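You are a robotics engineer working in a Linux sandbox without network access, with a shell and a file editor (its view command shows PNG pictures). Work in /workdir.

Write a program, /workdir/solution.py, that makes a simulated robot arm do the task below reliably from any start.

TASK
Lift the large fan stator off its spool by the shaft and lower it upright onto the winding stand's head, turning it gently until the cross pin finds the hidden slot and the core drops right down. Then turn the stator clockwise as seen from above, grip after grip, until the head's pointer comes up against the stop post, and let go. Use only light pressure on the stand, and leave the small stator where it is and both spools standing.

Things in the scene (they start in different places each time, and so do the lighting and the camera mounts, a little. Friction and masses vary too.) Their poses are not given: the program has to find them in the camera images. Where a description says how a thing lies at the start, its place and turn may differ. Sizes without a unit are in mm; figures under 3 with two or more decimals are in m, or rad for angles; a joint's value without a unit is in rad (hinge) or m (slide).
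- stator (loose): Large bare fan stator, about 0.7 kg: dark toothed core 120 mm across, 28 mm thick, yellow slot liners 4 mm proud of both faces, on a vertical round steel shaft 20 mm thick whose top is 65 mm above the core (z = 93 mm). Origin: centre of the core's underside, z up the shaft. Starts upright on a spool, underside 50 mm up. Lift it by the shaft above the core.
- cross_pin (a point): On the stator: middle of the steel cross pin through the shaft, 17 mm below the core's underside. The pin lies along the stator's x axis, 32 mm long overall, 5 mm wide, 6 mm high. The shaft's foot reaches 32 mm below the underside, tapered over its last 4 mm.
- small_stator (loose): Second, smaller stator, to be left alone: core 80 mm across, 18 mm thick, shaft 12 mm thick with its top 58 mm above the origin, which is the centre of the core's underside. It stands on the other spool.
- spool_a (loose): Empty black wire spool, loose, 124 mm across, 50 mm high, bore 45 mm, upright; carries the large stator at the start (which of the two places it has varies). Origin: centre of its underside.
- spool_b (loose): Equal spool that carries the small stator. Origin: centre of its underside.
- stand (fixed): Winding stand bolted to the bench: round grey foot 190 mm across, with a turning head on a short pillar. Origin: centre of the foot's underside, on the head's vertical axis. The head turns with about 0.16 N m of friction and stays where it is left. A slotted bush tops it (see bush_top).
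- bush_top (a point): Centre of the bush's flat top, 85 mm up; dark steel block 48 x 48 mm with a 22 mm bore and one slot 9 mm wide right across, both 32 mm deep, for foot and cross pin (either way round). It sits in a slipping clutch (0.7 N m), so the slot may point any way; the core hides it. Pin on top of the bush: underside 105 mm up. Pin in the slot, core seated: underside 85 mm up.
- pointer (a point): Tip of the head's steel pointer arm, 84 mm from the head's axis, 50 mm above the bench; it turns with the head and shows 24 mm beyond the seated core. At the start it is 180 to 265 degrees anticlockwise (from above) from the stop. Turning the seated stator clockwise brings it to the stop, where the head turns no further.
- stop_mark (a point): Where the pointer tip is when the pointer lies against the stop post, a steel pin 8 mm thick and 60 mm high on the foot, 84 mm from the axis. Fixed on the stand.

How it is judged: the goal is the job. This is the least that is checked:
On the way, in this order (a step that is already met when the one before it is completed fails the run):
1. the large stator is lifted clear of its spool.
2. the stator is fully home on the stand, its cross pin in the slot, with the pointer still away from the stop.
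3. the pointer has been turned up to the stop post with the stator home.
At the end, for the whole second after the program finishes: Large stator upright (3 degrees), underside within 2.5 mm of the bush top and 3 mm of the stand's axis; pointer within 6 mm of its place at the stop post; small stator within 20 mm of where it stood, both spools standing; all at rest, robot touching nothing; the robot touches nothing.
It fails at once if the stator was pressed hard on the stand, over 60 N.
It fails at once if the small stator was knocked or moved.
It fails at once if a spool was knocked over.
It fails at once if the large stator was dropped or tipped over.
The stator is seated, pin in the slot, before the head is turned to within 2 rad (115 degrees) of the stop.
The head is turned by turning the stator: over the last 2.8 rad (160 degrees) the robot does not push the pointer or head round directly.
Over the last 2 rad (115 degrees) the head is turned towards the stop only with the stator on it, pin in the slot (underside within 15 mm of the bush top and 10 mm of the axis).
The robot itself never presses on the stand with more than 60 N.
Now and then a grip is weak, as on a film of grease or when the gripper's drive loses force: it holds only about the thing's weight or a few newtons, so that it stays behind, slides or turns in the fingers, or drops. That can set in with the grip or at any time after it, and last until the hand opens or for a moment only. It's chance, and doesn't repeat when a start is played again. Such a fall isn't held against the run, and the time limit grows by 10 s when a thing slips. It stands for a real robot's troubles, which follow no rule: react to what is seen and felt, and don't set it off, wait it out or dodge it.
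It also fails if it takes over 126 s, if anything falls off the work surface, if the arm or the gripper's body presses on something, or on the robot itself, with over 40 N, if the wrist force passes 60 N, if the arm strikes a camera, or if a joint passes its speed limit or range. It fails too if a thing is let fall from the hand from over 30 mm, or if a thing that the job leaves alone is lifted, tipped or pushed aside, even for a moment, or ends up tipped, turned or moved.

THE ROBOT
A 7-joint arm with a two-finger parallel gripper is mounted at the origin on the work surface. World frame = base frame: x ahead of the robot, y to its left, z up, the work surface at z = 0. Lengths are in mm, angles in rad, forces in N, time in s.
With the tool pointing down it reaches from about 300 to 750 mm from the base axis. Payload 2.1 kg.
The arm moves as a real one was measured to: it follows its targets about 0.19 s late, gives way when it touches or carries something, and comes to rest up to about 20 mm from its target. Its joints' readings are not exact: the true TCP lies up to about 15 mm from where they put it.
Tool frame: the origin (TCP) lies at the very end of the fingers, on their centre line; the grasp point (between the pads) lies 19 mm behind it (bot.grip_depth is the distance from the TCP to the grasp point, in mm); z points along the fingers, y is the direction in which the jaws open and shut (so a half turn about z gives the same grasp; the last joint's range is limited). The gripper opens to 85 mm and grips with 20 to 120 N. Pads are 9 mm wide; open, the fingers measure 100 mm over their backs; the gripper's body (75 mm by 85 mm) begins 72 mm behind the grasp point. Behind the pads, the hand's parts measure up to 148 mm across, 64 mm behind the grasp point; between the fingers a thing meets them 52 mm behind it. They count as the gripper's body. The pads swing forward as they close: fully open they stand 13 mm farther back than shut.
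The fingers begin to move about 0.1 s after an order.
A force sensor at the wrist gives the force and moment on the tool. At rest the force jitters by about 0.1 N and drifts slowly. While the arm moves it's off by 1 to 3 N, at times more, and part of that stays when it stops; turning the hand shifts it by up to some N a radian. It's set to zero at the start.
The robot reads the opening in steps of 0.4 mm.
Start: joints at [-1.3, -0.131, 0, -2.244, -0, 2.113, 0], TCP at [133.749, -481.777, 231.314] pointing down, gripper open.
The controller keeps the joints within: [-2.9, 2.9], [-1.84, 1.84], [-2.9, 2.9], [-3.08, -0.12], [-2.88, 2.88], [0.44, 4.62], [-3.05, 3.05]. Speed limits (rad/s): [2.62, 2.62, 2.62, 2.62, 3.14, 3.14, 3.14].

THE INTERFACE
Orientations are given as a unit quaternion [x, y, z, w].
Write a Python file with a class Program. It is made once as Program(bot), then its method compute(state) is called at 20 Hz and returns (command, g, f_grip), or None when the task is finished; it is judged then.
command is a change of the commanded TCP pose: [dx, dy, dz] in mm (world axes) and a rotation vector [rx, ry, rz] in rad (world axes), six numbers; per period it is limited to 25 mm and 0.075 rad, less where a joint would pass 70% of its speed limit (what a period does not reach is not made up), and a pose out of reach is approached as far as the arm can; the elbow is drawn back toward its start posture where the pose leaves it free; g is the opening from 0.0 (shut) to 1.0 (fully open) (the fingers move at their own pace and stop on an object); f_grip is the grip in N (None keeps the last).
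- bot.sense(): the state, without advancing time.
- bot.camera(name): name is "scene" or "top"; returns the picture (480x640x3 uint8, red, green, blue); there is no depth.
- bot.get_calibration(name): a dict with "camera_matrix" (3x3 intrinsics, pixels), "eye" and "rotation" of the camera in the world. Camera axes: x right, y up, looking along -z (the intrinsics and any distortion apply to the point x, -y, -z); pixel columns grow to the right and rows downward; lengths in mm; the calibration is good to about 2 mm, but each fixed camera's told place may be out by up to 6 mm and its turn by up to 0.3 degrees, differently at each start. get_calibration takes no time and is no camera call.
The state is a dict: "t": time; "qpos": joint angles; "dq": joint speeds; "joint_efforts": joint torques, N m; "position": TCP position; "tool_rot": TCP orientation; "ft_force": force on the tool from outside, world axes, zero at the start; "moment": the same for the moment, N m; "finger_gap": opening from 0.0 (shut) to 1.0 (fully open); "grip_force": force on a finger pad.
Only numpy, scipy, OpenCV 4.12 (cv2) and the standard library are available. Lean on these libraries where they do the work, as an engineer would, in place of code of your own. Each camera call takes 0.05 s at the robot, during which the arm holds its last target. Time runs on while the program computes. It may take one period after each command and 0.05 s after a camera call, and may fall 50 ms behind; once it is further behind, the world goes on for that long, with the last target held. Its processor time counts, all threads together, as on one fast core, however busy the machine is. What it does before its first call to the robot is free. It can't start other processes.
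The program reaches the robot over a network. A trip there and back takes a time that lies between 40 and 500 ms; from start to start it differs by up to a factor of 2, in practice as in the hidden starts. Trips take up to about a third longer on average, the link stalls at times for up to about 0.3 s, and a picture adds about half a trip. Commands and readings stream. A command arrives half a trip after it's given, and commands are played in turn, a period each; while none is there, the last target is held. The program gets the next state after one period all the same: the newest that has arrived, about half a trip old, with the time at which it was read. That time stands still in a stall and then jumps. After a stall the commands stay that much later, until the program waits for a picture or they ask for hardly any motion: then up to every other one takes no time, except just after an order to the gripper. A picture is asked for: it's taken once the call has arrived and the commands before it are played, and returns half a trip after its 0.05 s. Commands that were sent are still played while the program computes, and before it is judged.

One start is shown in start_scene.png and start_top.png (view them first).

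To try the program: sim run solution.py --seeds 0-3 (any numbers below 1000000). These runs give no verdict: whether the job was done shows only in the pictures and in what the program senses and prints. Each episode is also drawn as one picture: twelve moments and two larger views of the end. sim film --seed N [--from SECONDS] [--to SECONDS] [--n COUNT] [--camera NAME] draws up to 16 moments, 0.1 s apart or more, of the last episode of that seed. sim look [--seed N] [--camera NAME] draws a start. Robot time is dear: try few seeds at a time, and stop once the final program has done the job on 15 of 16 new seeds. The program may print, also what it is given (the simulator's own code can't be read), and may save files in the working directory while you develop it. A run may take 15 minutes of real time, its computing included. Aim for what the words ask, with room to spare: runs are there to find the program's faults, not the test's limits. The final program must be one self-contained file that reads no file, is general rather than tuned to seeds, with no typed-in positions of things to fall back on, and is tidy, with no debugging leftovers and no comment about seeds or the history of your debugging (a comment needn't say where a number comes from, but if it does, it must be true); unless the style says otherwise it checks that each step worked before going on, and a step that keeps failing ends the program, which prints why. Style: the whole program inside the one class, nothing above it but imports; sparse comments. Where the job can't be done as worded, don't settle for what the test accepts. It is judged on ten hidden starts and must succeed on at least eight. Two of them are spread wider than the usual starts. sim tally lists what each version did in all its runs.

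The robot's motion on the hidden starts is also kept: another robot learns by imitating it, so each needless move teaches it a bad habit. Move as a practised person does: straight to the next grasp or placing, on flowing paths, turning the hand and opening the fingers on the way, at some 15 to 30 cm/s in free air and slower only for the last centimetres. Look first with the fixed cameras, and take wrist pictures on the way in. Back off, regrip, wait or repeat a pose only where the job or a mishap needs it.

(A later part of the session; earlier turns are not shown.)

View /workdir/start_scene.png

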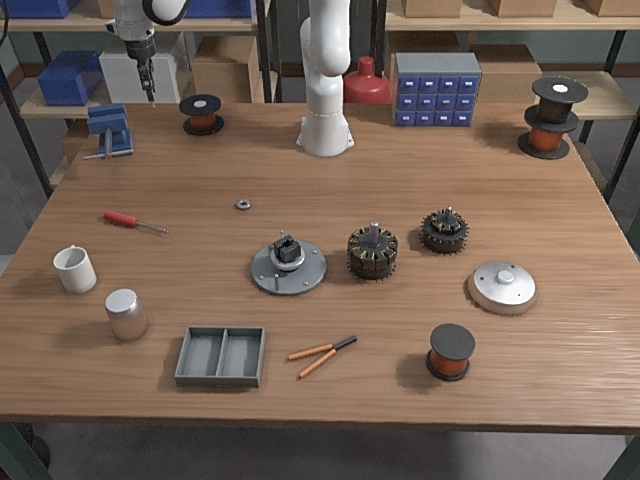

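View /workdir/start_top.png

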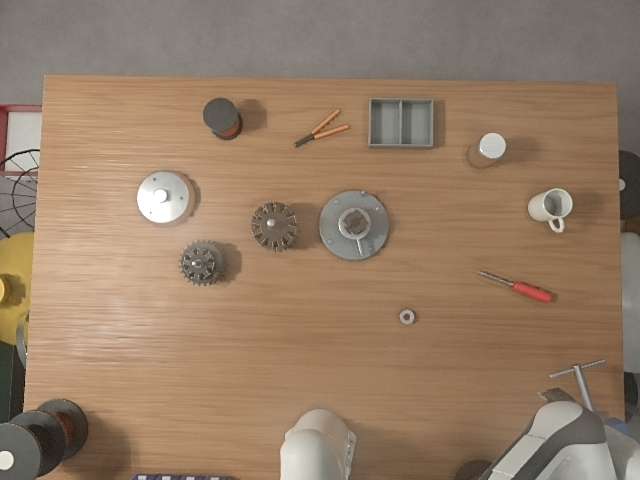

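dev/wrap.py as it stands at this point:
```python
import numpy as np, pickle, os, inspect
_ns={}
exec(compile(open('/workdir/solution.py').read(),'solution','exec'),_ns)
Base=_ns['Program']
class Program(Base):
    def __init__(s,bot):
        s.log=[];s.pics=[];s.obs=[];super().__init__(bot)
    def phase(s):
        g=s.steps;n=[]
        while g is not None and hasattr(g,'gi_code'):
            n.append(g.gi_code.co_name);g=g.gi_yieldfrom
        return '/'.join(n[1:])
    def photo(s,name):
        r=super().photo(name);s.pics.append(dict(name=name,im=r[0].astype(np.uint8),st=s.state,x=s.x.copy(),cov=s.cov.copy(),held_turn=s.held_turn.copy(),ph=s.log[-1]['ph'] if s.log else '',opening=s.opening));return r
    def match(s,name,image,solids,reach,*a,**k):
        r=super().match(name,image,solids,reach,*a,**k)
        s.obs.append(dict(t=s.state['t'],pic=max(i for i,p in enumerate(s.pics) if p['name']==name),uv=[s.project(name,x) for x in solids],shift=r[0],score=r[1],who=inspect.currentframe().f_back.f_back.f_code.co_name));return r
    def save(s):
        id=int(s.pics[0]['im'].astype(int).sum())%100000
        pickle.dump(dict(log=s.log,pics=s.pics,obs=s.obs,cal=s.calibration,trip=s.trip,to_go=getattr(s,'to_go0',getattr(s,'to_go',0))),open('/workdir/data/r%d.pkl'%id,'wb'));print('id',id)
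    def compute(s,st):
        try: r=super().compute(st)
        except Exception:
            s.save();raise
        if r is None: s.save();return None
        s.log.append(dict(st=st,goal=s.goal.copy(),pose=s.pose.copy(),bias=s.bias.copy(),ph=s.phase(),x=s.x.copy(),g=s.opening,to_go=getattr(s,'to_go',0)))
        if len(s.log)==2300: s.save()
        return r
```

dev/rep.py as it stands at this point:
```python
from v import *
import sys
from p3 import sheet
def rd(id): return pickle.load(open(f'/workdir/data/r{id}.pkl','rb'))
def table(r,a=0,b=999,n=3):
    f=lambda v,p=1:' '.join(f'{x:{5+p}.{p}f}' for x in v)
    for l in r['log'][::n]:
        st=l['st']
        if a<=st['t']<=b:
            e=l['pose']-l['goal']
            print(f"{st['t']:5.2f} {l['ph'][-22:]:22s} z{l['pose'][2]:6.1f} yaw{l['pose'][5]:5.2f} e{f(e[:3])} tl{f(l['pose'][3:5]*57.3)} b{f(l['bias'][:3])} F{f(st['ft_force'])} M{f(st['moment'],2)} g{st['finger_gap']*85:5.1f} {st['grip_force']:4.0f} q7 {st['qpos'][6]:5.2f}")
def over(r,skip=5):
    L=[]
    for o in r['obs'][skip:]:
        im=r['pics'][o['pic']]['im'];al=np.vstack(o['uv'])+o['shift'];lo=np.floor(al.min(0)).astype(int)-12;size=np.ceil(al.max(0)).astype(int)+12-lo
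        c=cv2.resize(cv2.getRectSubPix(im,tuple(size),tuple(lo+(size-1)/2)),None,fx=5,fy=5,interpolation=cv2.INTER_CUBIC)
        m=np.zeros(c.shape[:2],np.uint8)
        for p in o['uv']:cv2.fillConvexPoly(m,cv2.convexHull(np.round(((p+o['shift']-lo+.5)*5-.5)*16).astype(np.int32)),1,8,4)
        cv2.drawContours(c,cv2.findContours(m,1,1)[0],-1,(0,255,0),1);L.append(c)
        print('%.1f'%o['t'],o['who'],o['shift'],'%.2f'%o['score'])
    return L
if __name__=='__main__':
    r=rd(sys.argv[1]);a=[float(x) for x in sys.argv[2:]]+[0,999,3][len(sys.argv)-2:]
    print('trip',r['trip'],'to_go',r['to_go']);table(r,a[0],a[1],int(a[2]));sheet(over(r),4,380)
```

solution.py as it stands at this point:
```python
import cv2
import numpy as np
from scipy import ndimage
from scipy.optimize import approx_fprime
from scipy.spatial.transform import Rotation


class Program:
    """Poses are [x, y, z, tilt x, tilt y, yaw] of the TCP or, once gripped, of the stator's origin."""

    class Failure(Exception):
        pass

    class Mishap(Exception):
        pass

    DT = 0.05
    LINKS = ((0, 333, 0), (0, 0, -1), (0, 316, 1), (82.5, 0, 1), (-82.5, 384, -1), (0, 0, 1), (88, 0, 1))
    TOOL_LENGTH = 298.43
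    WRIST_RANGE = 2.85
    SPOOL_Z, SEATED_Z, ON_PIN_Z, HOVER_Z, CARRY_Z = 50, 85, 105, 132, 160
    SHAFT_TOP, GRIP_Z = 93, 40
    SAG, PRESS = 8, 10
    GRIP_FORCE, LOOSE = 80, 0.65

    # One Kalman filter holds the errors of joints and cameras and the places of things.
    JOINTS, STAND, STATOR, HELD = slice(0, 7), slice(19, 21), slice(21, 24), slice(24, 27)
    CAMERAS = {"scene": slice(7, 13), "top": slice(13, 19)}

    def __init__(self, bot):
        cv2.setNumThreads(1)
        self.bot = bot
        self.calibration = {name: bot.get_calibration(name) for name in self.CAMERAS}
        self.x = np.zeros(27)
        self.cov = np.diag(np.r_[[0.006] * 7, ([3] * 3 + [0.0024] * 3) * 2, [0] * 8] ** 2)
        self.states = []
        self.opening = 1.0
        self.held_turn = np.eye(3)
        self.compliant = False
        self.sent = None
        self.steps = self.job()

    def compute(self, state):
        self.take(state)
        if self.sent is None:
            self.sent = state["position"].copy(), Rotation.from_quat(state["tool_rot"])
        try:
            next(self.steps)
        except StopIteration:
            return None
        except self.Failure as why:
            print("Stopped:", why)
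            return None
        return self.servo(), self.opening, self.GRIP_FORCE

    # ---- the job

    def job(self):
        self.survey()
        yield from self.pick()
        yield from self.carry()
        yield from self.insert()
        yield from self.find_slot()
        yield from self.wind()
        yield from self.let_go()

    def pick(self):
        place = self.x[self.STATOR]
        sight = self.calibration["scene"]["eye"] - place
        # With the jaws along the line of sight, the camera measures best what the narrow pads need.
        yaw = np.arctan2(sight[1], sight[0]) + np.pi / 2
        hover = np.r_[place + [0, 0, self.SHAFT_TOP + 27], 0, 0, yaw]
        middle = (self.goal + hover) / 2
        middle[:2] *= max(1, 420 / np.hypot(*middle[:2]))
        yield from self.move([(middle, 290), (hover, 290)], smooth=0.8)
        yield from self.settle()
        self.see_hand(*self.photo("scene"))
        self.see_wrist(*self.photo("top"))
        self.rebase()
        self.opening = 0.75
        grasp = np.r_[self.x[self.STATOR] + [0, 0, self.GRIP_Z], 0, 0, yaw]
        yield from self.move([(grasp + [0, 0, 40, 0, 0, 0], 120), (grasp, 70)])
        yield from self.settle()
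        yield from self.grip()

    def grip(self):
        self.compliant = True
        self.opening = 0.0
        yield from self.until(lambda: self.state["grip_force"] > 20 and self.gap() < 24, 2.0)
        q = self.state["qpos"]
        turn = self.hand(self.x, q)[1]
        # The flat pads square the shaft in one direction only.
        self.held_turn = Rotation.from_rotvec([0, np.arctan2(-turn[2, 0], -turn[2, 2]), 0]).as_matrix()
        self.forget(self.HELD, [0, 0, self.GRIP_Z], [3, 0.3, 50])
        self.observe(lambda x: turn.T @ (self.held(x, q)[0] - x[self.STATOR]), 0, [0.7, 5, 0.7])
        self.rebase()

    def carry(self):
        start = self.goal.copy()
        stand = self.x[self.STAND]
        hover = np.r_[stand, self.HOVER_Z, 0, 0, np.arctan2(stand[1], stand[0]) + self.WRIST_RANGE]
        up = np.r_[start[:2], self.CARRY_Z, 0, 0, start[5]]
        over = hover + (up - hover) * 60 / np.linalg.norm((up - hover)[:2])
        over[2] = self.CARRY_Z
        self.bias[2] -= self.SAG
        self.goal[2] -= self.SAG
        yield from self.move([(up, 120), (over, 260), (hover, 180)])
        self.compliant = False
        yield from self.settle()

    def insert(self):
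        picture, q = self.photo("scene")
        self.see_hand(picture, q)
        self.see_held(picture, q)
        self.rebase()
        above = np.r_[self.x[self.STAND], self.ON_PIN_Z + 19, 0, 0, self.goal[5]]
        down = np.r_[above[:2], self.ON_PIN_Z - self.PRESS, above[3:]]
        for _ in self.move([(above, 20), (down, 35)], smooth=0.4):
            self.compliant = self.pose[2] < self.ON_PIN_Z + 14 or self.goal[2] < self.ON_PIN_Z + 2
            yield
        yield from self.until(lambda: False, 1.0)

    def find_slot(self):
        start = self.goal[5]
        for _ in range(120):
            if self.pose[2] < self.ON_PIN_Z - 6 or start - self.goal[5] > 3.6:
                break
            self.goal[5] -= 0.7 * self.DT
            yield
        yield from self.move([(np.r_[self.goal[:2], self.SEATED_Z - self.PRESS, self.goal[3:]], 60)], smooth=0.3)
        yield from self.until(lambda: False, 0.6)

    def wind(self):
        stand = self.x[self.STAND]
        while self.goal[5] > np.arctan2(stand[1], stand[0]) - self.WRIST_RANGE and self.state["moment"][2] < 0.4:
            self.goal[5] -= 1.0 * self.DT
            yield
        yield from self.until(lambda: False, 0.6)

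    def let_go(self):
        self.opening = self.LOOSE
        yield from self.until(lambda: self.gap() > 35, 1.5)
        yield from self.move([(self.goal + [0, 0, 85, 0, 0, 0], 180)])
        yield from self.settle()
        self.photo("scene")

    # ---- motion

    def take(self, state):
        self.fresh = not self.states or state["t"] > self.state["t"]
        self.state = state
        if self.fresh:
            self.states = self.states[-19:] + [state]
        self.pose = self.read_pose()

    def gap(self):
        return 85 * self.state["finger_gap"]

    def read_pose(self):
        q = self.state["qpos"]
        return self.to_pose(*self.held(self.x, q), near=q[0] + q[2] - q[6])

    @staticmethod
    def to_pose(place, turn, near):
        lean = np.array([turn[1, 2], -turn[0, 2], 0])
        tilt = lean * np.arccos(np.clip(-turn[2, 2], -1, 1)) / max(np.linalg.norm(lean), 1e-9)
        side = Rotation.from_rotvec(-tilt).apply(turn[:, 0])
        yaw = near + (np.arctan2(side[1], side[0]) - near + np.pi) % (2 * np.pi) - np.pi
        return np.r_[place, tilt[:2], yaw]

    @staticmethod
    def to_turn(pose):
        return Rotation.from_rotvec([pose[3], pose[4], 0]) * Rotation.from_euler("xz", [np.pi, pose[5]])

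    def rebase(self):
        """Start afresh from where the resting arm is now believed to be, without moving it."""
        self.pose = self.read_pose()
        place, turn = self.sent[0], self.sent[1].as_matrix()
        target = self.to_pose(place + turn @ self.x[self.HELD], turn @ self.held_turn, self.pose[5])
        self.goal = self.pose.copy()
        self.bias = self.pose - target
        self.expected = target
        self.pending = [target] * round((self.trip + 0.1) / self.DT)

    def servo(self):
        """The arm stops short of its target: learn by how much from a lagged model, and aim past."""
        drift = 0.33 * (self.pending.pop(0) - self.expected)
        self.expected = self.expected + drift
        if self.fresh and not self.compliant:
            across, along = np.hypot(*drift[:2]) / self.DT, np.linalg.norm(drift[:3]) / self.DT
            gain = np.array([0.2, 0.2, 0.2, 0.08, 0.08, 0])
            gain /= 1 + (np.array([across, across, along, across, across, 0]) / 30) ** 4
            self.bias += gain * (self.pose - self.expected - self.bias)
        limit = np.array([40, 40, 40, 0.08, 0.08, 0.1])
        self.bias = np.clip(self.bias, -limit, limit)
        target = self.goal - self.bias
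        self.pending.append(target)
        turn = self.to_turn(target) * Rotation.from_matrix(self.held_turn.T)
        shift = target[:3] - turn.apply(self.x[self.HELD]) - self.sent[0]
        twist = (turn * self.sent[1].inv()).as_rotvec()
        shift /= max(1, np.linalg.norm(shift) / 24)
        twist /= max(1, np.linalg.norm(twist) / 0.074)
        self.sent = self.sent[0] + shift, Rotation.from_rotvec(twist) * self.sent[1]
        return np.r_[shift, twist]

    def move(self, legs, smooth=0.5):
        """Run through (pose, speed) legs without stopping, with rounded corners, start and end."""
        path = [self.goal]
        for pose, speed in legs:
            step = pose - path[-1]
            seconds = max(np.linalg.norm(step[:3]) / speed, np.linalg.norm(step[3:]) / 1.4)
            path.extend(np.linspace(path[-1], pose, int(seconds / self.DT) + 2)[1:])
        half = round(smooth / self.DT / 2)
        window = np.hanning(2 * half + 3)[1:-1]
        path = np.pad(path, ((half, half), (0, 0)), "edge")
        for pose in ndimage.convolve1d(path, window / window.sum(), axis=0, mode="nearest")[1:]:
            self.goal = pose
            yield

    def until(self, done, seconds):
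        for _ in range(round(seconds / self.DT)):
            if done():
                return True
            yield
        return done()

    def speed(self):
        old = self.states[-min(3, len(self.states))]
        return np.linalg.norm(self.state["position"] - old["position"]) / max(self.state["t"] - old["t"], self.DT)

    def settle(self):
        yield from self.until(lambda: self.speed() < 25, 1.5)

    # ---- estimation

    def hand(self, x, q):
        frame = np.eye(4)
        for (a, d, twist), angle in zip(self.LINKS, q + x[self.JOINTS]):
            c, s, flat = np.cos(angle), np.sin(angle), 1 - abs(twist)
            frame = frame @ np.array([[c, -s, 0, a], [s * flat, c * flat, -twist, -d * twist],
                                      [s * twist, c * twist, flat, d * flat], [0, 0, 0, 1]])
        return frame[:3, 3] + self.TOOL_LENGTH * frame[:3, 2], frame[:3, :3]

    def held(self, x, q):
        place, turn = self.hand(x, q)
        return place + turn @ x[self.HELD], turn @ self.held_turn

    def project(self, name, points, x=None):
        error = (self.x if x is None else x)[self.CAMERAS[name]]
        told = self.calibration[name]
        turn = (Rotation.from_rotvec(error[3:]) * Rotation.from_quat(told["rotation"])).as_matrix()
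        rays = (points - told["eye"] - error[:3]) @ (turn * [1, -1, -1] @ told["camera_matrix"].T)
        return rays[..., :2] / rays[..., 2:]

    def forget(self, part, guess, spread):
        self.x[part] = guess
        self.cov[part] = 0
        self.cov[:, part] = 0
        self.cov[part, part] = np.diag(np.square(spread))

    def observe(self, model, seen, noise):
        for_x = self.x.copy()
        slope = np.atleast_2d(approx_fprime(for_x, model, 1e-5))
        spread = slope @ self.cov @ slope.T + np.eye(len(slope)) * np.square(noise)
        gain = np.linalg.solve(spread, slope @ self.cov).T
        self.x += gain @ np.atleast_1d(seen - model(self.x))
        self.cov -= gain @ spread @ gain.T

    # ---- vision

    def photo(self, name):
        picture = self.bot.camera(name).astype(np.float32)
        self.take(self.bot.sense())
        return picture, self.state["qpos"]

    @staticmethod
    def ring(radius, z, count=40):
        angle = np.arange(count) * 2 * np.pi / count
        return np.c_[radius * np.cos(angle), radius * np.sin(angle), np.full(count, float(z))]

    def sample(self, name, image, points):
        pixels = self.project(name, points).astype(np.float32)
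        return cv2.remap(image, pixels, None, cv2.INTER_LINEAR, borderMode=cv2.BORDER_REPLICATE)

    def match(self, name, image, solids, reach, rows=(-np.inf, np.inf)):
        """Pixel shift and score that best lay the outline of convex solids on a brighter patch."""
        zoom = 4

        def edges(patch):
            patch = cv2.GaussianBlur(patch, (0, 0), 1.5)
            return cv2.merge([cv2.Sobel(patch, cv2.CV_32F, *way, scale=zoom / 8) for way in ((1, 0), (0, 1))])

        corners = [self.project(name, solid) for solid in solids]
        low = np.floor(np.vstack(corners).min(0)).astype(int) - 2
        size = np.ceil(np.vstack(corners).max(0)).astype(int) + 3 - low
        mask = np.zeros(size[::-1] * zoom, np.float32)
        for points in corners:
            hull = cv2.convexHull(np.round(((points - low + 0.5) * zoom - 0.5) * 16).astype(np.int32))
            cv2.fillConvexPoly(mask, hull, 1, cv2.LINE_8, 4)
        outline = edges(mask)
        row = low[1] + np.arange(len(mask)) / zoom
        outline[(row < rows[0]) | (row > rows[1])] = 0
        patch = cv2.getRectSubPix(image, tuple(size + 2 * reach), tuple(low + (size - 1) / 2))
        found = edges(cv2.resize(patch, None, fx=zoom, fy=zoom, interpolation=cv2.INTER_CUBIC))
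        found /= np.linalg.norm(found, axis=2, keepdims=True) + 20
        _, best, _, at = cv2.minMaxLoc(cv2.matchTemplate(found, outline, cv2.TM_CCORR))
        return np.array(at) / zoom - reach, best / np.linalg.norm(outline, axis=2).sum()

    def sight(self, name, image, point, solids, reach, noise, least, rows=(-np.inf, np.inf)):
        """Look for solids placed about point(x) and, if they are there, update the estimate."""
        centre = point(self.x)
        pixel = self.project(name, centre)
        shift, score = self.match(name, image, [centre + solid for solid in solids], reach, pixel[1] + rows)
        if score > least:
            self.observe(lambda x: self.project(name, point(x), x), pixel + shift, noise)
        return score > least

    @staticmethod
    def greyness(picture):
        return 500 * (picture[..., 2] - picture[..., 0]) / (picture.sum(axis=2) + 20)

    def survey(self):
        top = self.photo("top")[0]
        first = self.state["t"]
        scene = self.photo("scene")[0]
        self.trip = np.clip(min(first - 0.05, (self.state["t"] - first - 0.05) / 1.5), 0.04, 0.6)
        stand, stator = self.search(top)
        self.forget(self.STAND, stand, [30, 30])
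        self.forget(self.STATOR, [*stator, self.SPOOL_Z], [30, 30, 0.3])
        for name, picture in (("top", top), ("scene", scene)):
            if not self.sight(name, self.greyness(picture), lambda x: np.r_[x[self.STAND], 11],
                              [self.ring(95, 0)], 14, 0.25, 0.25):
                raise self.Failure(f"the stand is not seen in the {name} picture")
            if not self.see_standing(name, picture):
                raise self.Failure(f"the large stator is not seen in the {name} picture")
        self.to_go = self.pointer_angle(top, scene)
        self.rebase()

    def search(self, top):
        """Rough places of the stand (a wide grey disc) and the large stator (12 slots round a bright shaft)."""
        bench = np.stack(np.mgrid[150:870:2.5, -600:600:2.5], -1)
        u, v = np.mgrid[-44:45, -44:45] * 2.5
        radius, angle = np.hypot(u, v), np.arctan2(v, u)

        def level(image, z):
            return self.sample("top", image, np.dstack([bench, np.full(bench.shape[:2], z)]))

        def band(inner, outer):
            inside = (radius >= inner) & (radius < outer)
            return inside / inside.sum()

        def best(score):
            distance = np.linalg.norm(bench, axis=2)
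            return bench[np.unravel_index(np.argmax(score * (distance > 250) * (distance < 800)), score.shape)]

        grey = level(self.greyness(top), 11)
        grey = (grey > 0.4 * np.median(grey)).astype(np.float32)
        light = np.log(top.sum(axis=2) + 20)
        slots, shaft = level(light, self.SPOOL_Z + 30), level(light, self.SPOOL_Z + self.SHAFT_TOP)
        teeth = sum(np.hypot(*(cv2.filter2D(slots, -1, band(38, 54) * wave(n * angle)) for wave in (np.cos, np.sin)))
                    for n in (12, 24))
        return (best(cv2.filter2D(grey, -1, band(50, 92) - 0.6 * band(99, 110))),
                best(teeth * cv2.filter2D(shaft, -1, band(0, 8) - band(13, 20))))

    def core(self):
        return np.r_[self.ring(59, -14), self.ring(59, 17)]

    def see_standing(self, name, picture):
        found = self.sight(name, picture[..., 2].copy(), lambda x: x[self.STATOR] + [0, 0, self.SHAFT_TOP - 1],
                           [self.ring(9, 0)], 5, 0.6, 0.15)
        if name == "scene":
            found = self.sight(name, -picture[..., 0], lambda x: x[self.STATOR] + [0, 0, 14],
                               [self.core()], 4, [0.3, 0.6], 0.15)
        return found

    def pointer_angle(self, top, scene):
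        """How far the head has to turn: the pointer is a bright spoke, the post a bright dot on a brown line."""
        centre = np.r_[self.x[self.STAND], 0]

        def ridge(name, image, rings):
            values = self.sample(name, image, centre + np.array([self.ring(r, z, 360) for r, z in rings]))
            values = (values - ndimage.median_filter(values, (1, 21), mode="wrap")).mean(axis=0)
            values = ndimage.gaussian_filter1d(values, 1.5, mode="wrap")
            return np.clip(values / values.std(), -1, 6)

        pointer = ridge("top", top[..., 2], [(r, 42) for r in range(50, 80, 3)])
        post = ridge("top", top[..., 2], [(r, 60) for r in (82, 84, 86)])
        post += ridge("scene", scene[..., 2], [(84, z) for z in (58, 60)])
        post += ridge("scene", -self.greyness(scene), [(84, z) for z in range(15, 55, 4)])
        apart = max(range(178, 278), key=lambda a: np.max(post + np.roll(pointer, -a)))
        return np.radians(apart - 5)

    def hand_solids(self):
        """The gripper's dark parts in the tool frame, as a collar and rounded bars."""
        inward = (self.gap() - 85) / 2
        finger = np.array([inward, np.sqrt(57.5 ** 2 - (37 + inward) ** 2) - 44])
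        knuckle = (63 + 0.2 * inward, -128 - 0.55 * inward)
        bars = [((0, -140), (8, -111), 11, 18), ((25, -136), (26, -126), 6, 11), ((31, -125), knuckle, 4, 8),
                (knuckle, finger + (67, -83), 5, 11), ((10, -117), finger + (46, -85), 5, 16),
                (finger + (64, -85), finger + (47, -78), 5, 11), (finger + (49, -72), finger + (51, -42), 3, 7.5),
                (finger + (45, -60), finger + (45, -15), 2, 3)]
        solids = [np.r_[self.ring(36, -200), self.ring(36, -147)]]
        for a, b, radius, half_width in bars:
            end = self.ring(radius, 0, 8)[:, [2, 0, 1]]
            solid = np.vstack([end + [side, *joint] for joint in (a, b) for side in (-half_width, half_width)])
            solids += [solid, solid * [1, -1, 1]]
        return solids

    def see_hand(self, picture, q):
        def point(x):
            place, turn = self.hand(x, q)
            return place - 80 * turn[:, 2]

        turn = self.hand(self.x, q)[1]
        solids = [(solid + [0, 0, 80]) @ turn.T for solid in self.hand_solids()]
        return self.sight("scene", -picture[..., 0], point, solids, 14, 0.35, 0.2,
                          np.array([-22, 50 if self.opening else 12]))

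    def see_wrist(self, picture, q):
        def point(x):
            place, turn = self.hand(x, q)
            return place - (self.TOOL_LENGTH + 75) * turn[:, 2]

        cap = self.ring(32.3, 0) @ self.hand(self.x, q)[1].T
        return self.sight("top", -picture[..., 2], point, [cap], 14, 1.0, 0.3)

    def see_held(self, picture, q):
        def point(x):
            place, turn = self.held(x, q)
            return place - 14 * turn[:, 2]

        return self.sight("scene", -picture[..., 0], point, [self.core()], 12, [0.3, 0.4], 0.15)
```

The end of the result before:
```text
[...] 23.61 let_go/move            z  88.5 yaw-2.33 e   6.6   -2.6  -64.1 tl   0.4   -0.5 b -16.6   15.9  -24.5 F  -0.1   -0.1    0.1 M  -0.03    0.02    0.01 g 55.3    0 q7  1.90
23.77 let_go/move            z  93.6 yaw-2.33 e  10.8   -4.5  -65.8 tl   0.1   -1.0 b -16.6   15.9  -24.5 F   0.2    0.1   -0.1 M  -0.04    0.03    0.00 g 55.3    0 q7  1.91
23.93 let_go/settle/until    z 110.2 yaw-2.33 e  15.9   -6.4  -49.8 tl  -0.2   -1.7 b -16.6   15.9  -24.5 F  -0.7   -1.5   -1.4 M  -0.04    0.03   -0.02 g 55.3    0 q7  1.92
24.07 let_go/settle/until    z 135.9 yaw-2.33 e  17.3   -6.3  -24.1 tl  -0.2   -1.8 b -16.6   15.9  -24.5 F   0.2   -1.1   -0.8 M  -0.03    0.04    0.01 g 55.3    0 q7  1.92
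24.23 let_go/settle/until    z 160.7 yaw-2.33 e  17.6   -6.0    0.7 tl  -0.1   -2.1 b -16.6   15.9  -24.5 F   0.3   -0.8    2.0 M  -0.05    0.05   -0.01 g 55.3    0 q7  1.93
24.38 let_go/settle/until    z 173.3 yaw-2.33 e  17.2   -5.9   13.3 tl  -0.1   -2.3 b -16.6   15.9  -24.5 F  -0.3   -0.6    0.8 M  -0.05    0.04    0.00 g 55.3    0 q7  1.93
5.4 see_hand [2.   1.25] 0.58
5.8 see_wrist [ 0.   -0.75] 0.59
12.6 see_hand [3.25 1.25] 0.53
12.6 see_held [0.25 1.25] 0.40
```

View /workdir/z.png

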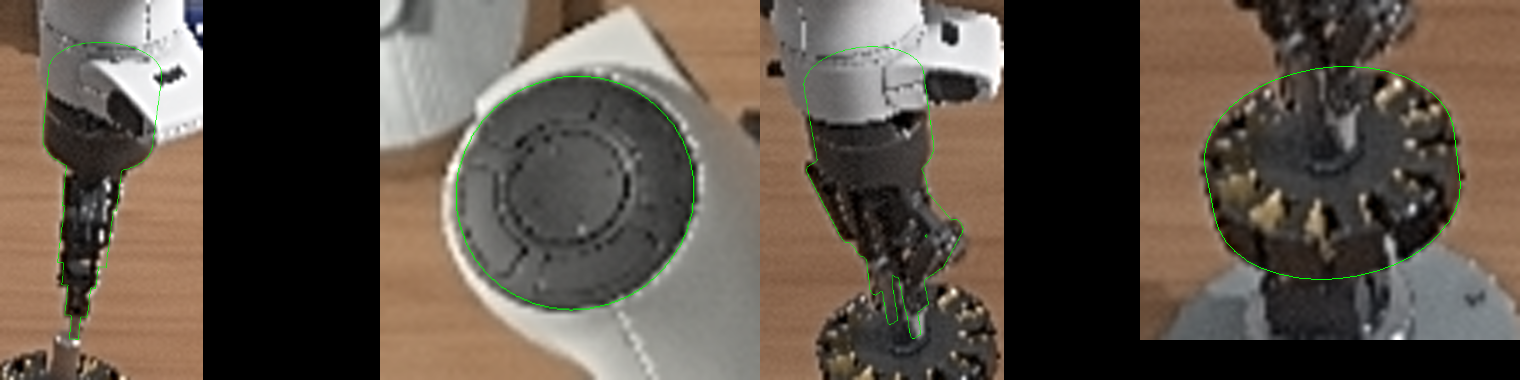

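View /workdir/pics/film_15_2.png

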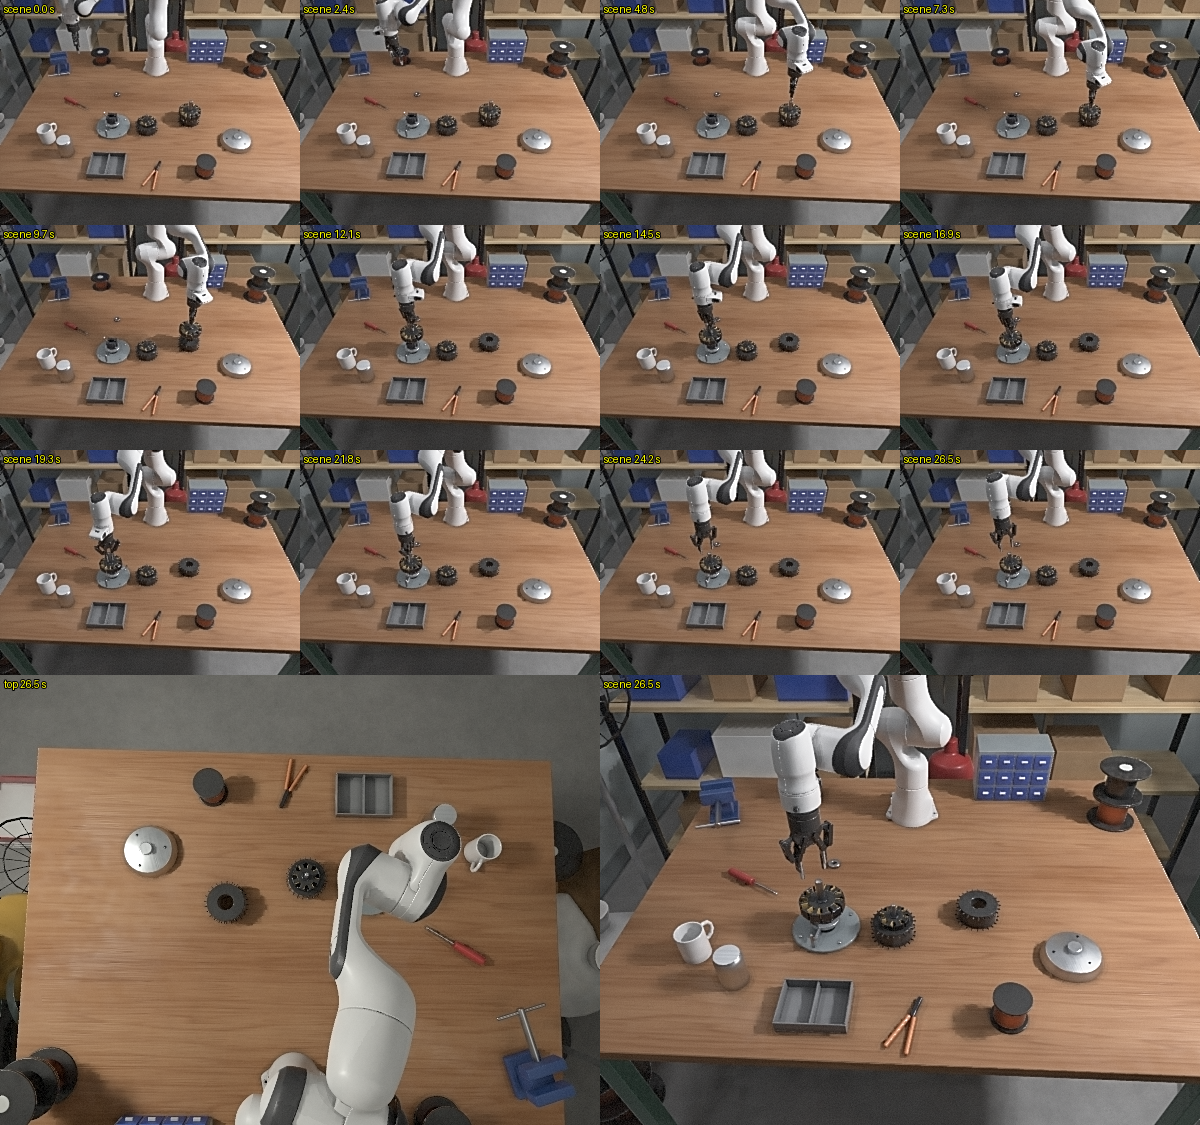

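```bash
cd /workdir/dev; cat > c.py <<'E'
from rep import *
r=rd(49229)
def J(q,L=298.43):
    F=fk(q);p=F[-1][:3,3]+L*F[-1][:3,2]
    return np.array([np.r_[np.cross(f[:3,2],p-f[:3,3])/1000,f[:3,2]] for f in F]).T
for t in (7.9,10.6,13.3,15.3,17,21.5,23.3,24.4):
    l=min(r['log'],key=lambda l:abs(l['st']['t']-t));q=l['st']['qpos']
    F=fk(q+l['x'][:7])[-1];off=F[:3,3]+298.43*F[:3,2]-l['st']['position']
    print(t,'off',off,'defl',l['pose'][:3]-l['goal'][:3]+l['bias'][:3]-off,'F',l['st']['ft_force'],l['x'][24:])
    for kx in(400,750):
        Jf=J(q,107);K=np.diag([40,30,50,25,35,25,10.])+Jf.T@np.diag([kx]*3+[15]*3)@Jf
        Jt=J(q,298+40);print('    ',kx,(Jt@np.linalg.solve(K,Jt.T))[:3,:3].ravel()*1000)
print(r['log'][-1]['x'][:19]*np.r_[[1000]*7,[1,1,1,1000,1000,1000]*2])
E
python3 c.py
```

```text
7.9 off [-0.9   2.49 -1.33] defl [-2.47  0.9   0.24] F [-0.48 -0.19 -0.06] [0. 0. 0.]
     400 [3.18 0.23 0.88 0.23 2.95 0.24 0.88 0.24 1.85]
     750 [2.33 0.26 0.46 0.26 2.02 0.11 0.46 0.11 1.11]
10.6 off [-0.91  2.7  -2.36] defl [-15.6  119.67 -21.28] F [-0.45 -0.19 -8.74] [ 0.25 -0.01 39.37]
     400 [3.14 0.03 0.81 0.03 2.93 0.11 0.81 0.11 1.95]
     750 [2.4  0.05 0.45 0.05 2.03 0.05 0.45 0.05 1.16]
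13.3 off [-2.74 10.24 -5.36] defl [-13.36   9.4  -19.93] F [-0.42  0.18 -7.96] [-0.05  0.08 37.44]
     400 [ 3.13 -0.05  0.74 -0.05  3.19 -0.22  0.74 -0.22  2.02]
     750 [ 2.38 -0.14  0.4  -0.14  2.21 -0.11  0.4  -0.11  1.18]
15.3 off [-2.73 10.45 -5.22] defl [-15.35   5.42 -18.93] F [-1.1  -0.48 -7.87] [-0.05  0.08 37.44]
     400 [ 3.18 -0.05  0.73 -0.05  3.17 -0.25  0.73 -0.25  2.01]
     750 [ 2.4  -0.14  0.39 -0.14  2.19 -0.13  0.39 -0.13  1.18]
17 off [-2.77 10.5  -5.16] defl [-14.76   4.93  -6.59] F [-4.2   0.85  1.05] [-0.05  0.08 37.44]
     400 [ 3.19 -0.05  0.73 -0.05  3.16 -0.27  0.73 -0.27  2.01]
     750 [ 2.41 -0.14  0.39 -0.14  2.17 -0.14  0.39 -0.14  1.17]
21.5 off [-2.82 10.3  -5.43] defl [-14.79   1.4   -6.9 ] F [-8.37  2.79  3.79] [-0.05  0.08 37.44]
     400 [ 3.13 -0.08  0.79 -0.08  3.23 -0.21  0.79 -0.21  2.  ]
     750 [ 2.36 -0.18  0.42 -0.18  2.23 -0.1   0.42 -0.1   1.17]
23.3 off [-2.79 10.39 -5.44] defl [ -7.99   3.26 -39.98] F [-0.33 -0.2   0.19] [-0.05  0.08 37.44]
     400 [ 3.12 -0.08  0.81 -0.08  3.22 -0.22  0.81 -0.22  2.03]
     750 [ 2.35 -0.18  0.44 -0.18  2.22 -0.11  0.44 -0.11  1.19]
24.4 off [-1.97 10.43 -5.72] defl [ 2.58 -0.43 -5.47] F [-0.32 -0.63  0.78] [-0.05  0.08 37.44]
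     400 [ 3.04  0.01  0.74  0.01  3.27 -0.23  0.74 -0.23  2.13]
     750 [ 2.34 -0.1   0.45 -0.1   2.27 -0.14  0.45 -0.14  1.24]
[ 5.05  1.39  6.85 -8.48  7.25 -6.8   0.01  1.67 -2.07  3.57 -2.96  1.4  -0.46 -4.58  1.1  -0.05 -0.18  2.13  1.4 ]
```

```bash
cd /workdir/dev; cat > cal.py <<'E'
from rep import *
from wrap import Base
class Bot:
    def __init__(s,c):s.c=c
    def get_calibration(s,n):return s.c[n]
L=[]
for id in sys.argv[1:]:
    r=rd(id);p=Base(Bot(r['cal']));pc=r['pics'][-1];p.x=r['pics'][2]['x'].copy();im=pc['im'].astype(np.float32)
    c=np.r_[p.x[p.STAND],85];out=[]
    for nm,img,sol,re in(('core',-im[...,0],[np.r_[p.ring(59,0),p.ring(59,31)]+c],5),('core28',-im[...,0],[np.r_[p.ring(60,0),p.ring(60,28)]+c],5),('top',im[...,2].copy(),[p.ring(9,92)+c],5),('foot',p.greyness(im),[p.ring(95,11-85)+c],5)):
        sh,sc=p.match('scene',img,sol,re);out.append(f'{nm} {sh} {sc:.2f}')
        if nm=='core': r['obs']=[dict(t=0,pic=-1,uv=[p.project('scene',s) for s in sol],shift=sh,score=sc,who='')]
    print(id,*out);L+=over(r,0)
sheet(L,4,380)
E
python3 cal.py 49229
```

View /workdir/z.png

```text
49229 core [-0.5  -0.25] 0.40 core28 [-0.5 -1. ] 0.41 top [0.25 0.25] 0.51 foot [0.   0.25] 0.39
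0.0  [-0.5  -0.25] 0.40
```

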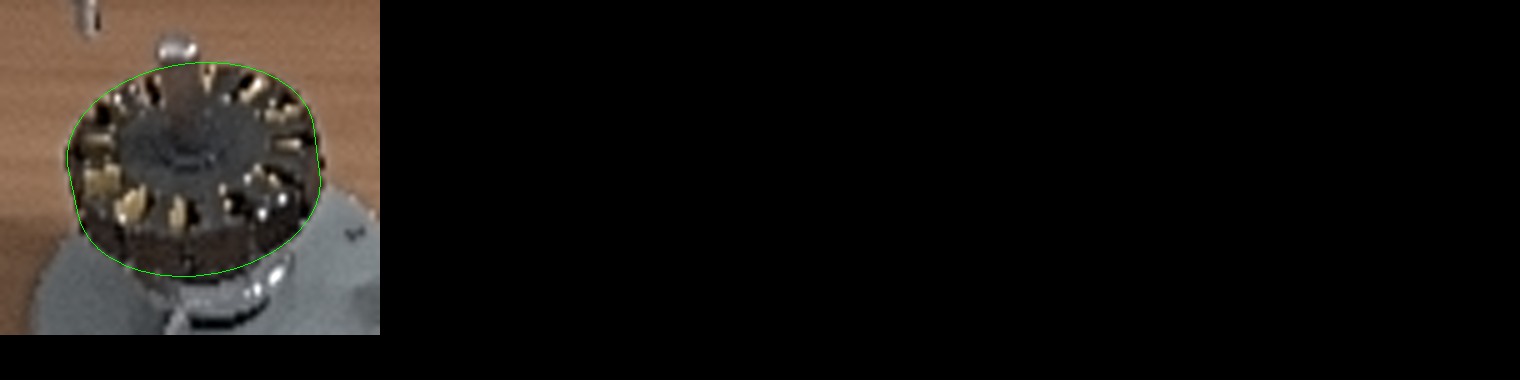

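```bash
cd /workdir; python3 - <<'E'
s=open('solution.py').read()
a=s.index('    # ---- the job');b=s.index('    # ---- motion')
s=s[:a]+'''    # ---- the job

    def job(self):
        self.survey()
        try:
            yield from self.pick()
            yield from self.carry()
            yield from self.insert()
            yield from self.find_slot()
            yield from self.wind()
            yield from self.let_go()
        except self.Mishap as why:
            raise self.Failure(why)

    def pick(self):
        place = self.x[self.STATOR]
        sight = self.calibration["scene"]["eye"] - place
        # With the jaws along the line of sight, the camera measures best what the narrow pads need.
        yaw = np.arctan2(sight[1], sight[0]) + np.pi / 2
        hover = np.r_[place + [0, 0, self.SHAFT_TOP + 27], 0, 0, yaw]
        middle = (self.goal + hover) / 2
        middle[:2] *= max(1, 420 / np.hypot(*middle[:2]))
        yield from self.move([(middle, 290), (hover, 290)], smooth=0.8)
        yield from self.settle()
        if not self.see_hand(*self.photo("scene")):
            raise self.Mishap("the hand is not seen above the stator")
        self.see_wrist(*self.photo("top"))
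        self.rebase()
        self.opening = 0.75
        grasp = np.r_[self.x[self.STATOR] + [0, 0, self.GRIP_Z], 0, 0, yaw]
        yield from self.move([(grasp + [0, 0, 45, 0, 0, 0], 120), (grasp, 70)])
        yield from self.grip()

    def grip(self):
        across = self.to_turn(self.goal).apply([1, 0, 0])
        yield from self.until(lambda: abs(across @ (self.pose - self.goal)[:3]) < 1.2, 1.5)
        self.compliant = True
        self.opening = 0.0
        yield from self.until(lambda: self.state["grip_force"] > 40, 2.0)
        if not self.holding():
            raise self.Mishap("the fingers did not get a firm hold of the shaft")
        q = self.state["qpos"]
        turn = self.hand(self.x, q)[1]
        # The flat pads square the shaft in one direction only.
        self.held_turn = Rotation.from_rotvec([0, np.arctan2(-turn[2, 0], -turn[2, 2]), 0]).as_matrix()
        self.forget(self.HELD, [0, 0, self.GRIP_Z], [3, 0.3, 50])
        self.observe(lambda x: turn.T @ (self.held(x, q)[0] - x[self.STATOR]), 0, [1.2, 5, 0.7])
        self.rebase()

    def holding(self):
        return 13 < self.gap() < 24

    def carry(self):
        start = self.goal.copy()
        up = np.r_[start[:2], self.CARRY_Z, 0, 0, start[5]]
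        hover = np.r_[self.x[self.STAND], self.CARRY_Z - 6, 0, 0, self.bearing() + self.WRIST_RANGE]
        self.load_goal = self.WEIGHT
        for _ in self.move([(up, 130), (hover, 260)], smooth=0.6):
            lifted = self.pose[2] > start[2] + 20
            self.compliant = not lifted
            if not self.holding() or lifted and self.wrench(5)[2] > -0.4 * self.WEIGHT:
                raise self.Mishap("the stator slipped out of the fingers")
            yield
        yield from self.settle()

    def insert(self):
        picture, q = self.photo("scene")
        self.see_hand(picture, q)
        self.see_held(picture, q)
        self.rebase()
        above = np.r_[self.x[self.STAND], self.ON_TOP_Z + 7, 0, 0, self.goal[5]]
        yield from self.move([(above + [0, 0, 12, 0, 0, 0], 70), (above, 35)], smooth=0.4)
        yield from self.until(lambda: np.hypot(*(self.pose - above)[:2]) < 2, 1.5)
        for _ in self.move([(np.r_[above[:2], self.ON_PIN_Z, above[3:]], 35)], smooth=0.2):
            self.compliant = self.pose[2] < self.ON_TOP_Z + 2
            yield
        self.compliant = True
        self.load_goal = 1.0
        if not (yield from self.until(lambda: self.pose[2] < self.ON_TOP_Z - 7, 1.5)):
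            raise self.Mishap("the shaft's foot did not enter the bore")

    def find_slot(self):
        start = self.goal[5]
        while self.pose[2] > self.ON_PIN_Z - 6:
            if start - self.pose[5] > 3.5:
                raise self.Mishap("the pin did not find the slot")
            yield from self.spin(0.8)
        for _ in range(50):
            self.goal[2] = max(self.goal[2] - 3, self.SEATED_Z - 4)
            if self.pose[2] < self.SEATED_Z + 4.5:
                return
            yield from self.spin(0.2)
        raise self.Mishap("the core did not drop home")

    def wind(self):
        while True:
            room = self.goal[5] - (self.bearing() - self.WRIST_RANGE)
            ahead = self.to_go - (self.pose[5] - self.goal[5])
            if self.wrench(2)[5] > self.STOP_TORQUE:
                break
            if room < 0.02:
                yield from self.regrip(ahead + 0.8)
                continue
            yield from self.spin(min(1.3, np.sqrt(5 * room), max(0.3, np.sqrt(3 * max(ahead - 0.1, 0)))))
        while self.rate > 0.01:
            yield from self.spin(0)

    def spin(self, rate):
        """One period of turning clockwise on the stand, giving way sideways and counting the head's travel."""
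        self.rate += np.clip(rate - self.rate, -0.2, 0.15)
        self.goal[5] -= self.rate * self.DT
        side = self.wrench(3)[:2]
        self.bias[:2] -= 0.1 * (side - np.clip(side, -1, 1))
        before = self.pose[5]
        yield
        if abs(self.state["moment"][2]) > self.DRIVE_TORQUE:
            self.to_go -= before - self.pose[5]
        if self.pose[2] < self.SEATED_Z + 4.5 and int(before / 0.4) != int(self.pose[5] / 0.4):
            q = self.state["qpos"]
            self.observe(lambda x: self.held(x, q)[0] - np.r_[x[self.STAND], self.SEATED_Z], 0, 1.5)

    def release(self):
        self.opening = self.LOOSE
        self.load_goal = self.rate = 0.0
        yield from self.until(lambda: self.gap() > 23, 1.5)
        self.forget(self.HELD, [0, 0, 0], [0, 0, 0])
        self.held_turn = np.eye(3)
        self.rebase(at_rest=False)
        self.compliant = False

    def regrip(self, angle):
        yield from self.release()
        self.forget(self.STATOR, [0, 0, 0], [999] * 3)
        self.observe(lambda x: x[self.STATOR] - np.r_[x[self.STAND], self.SEATED_Z], 0, 0.5)
        yaw = min(self.goal[5] + max(angle, 0.8), self.bearing() + self.WRIST_RANGE)
        yield from self.move([(np.r_[self.x[self.STATOR] + [0, 0, self.GRIP_Z], 0, 0, yaw], 30)], smooth=0.3)
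        yield from self.grip()

    def let_go(self):
        yield from self.release()
        clear = np.r_[self.x[self.STAND], self.SEATED_Z + self.SHAFT_TOP + 20, 0, 0, self.goal[5]]
        yield from self.move([(clear, 170)])
        yield from self.settle()
        self.photo("scene")

    def bearing(self):
        return np.arctan2(*self.x[self.STAND][::-1])

'''+s[b:]
a=s.index('    def read_pose');b=s.index('    @staticmethod\n    def to_pose')
s=s[:a]+'''    def wrench(self, count):
        return np.mean([np.r_[state["ft_force"], state["moment"]] for state in self.states[-count:]], axis=0)

    def read_pose(self, x=None):
        q = self.state["qpos"]
        return self.to_pose(*self.held(self.x if x is None else x, q), near=q[0] + q[2] - q[6])

'''+s[b:]
a=s.index('    def rebase');b=s.index('        self.pending.append(target)')
s=s[:a]+'''    def allowance(self):
        """What a target must make up for: the joint readings' errors and the sag under load."""
        as_read = self.x.copy()
        as_read[self.JOINTS] = 0
        outward = self.goal[:2] / np.hypot(*self.goal[:2])
        return self.read_pose(as_read) - self.pose + self.load * np.r_[self.SAG_OUT * outward, self.SAG_DOWN, 0, 0, 0]

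    def rebase(self, at_rest=True):
        """Take on a changed estimate or a changed hold without moving the arm."""
        self.pose = self.read_pose()
        self.goal = self.pose.copy()
        place, turn = self.sent[0], self.sent[1].as_matrix()
        target = self.to_pose(place + turn @ self.x[self.HELD], turn @ self.held_turn, self.pose[5])
        self.expected = target - self.allowance()
        self.pending = [self.expected] * round((self.trip + 0.1) / self.DT)
        if at_rest:
            self.bias[:5] = (self.pose - self.expected)[:5]
        self.goal = self.expected + self.bias

    def servo(self):
        """The arm stops short of its target: learn by how much from a lagged model, and aim past."""
        drift = 0.33 * (self.pending.pop(0) - self.expected)
        self.expected = self.expected + drift
        if self.fresh and not self.compliant:
            across, up = np.hypot(*drift[:2]) / self.DT, abs(drift[2]) / self.DT + np.hypot(*drift[:2])
            gain = np.array([0.2, 0.2, 0.2, 0.08, 0.08, 0])
            gain /= 1 + (np.array([across, across, up, across, across, 0]) / 25) ** 4
            self.bias += gain * (self.pose - self.expected - self.bias)
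        limit = np.array([40, 40, 40, 0.08, 0.08, 0])
        self.bias = np.clip(self.bias, -limit, limit)
        self.load += np.clip(self.load_goal - self.load, -1, 1)
        self.pending.append(self.goal - self.bias)
        target = self.pending[-1] + self.allowance()
'''+s[b+len('        self.pending.append(target)\n'):]
s=s.replace('''    SPOOL_Z, SEATED_Z, ON_PIN_Z, HOVER_Z, CARRY_Z = 50, 85, 105, 132, 160''','''    SPOOL_Z, SEATED_Z, ON_PIN_Z, ON_TOP_Z, CARRY_Z = 50, 85, 105, 117, 160''')
s=s.replace('''    SAG, PRESS = 8, 10
''','''    WEIGHT, SAG_DOWN, SAG_OUT = 7.0, 2.0, 1.0  # N, mm/N, mm/N
    DRIVE_TORQUE, STOP_TORQUE = 0.09, 0.45
''')
s=s.replace('''        self.compliant = False
        self.sent = None
''','''        self.compliant = False
        self.load = self.load_goal = self.rate = 0.0
        self.bias = np.zeros(6)
        self.sent = None
''')
s=s.replace('''        return picture, self.state["qpos"]''','''        return picture, self.state["qpos"] - self.state["dq"] * self.trip / 2''')
s=s.replace("        self.states = []\n","        self.states = []\n        self.trip = 0.0\n")
s=s.replace("self.speed() < 25","self.speed() < 20")
open('solution.py','w').write(s)
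w=open('dev/wrap.py').read()
w=w.replace("if r is None: s.save();return None","""if r is None:
            Program.photo(s,'top');Program.photo(s,'scene');s.save();return None""").replace("to_go=getattr(s,'to_go',0)))\n        if len","to_go=getattr(s,'to_go',0),load=s.load))\n        if len")
open('dev/wrap.py','w').write(w)
r=open('dev/rep.py').read()
r=r.replace("q7 {st['qpos'][6]:5.2f}","q7 {st['qpos'][6]:5.2f} tg {l['to_go']:.2f}")
open('dev/rep.py','w').write(r)
E
sim run dev/wrap.py --seeds 0-1
```

```text
seed 0: ran (24.27 s, 0.34 s of it while the program computed)
  peaks (forces smoothed over 0.04 s; joint_speed as a share of its limit): {'wrist_N': 9.75, 'joint_speed': 0.32}
  printed:
    Stopped: the pin did not find the slot
    id 1018
seed 1: ran (19.15 s, 0.24 s of it while the program computed)
  peaks (forces smoothed over 0.04 s; joint_speed as a share of its limit): {'wrist_N': 8.75, 'joint_speed': 0.36}
  printed:
    Stopped: the shaft's foot did not enter the bore
    id 80944
seed 0 drawn, picture: /workdir/pics/film_17_0.png
seed 1 drawn, picture: /workdir/pics/film_17_1.png
2 run
```

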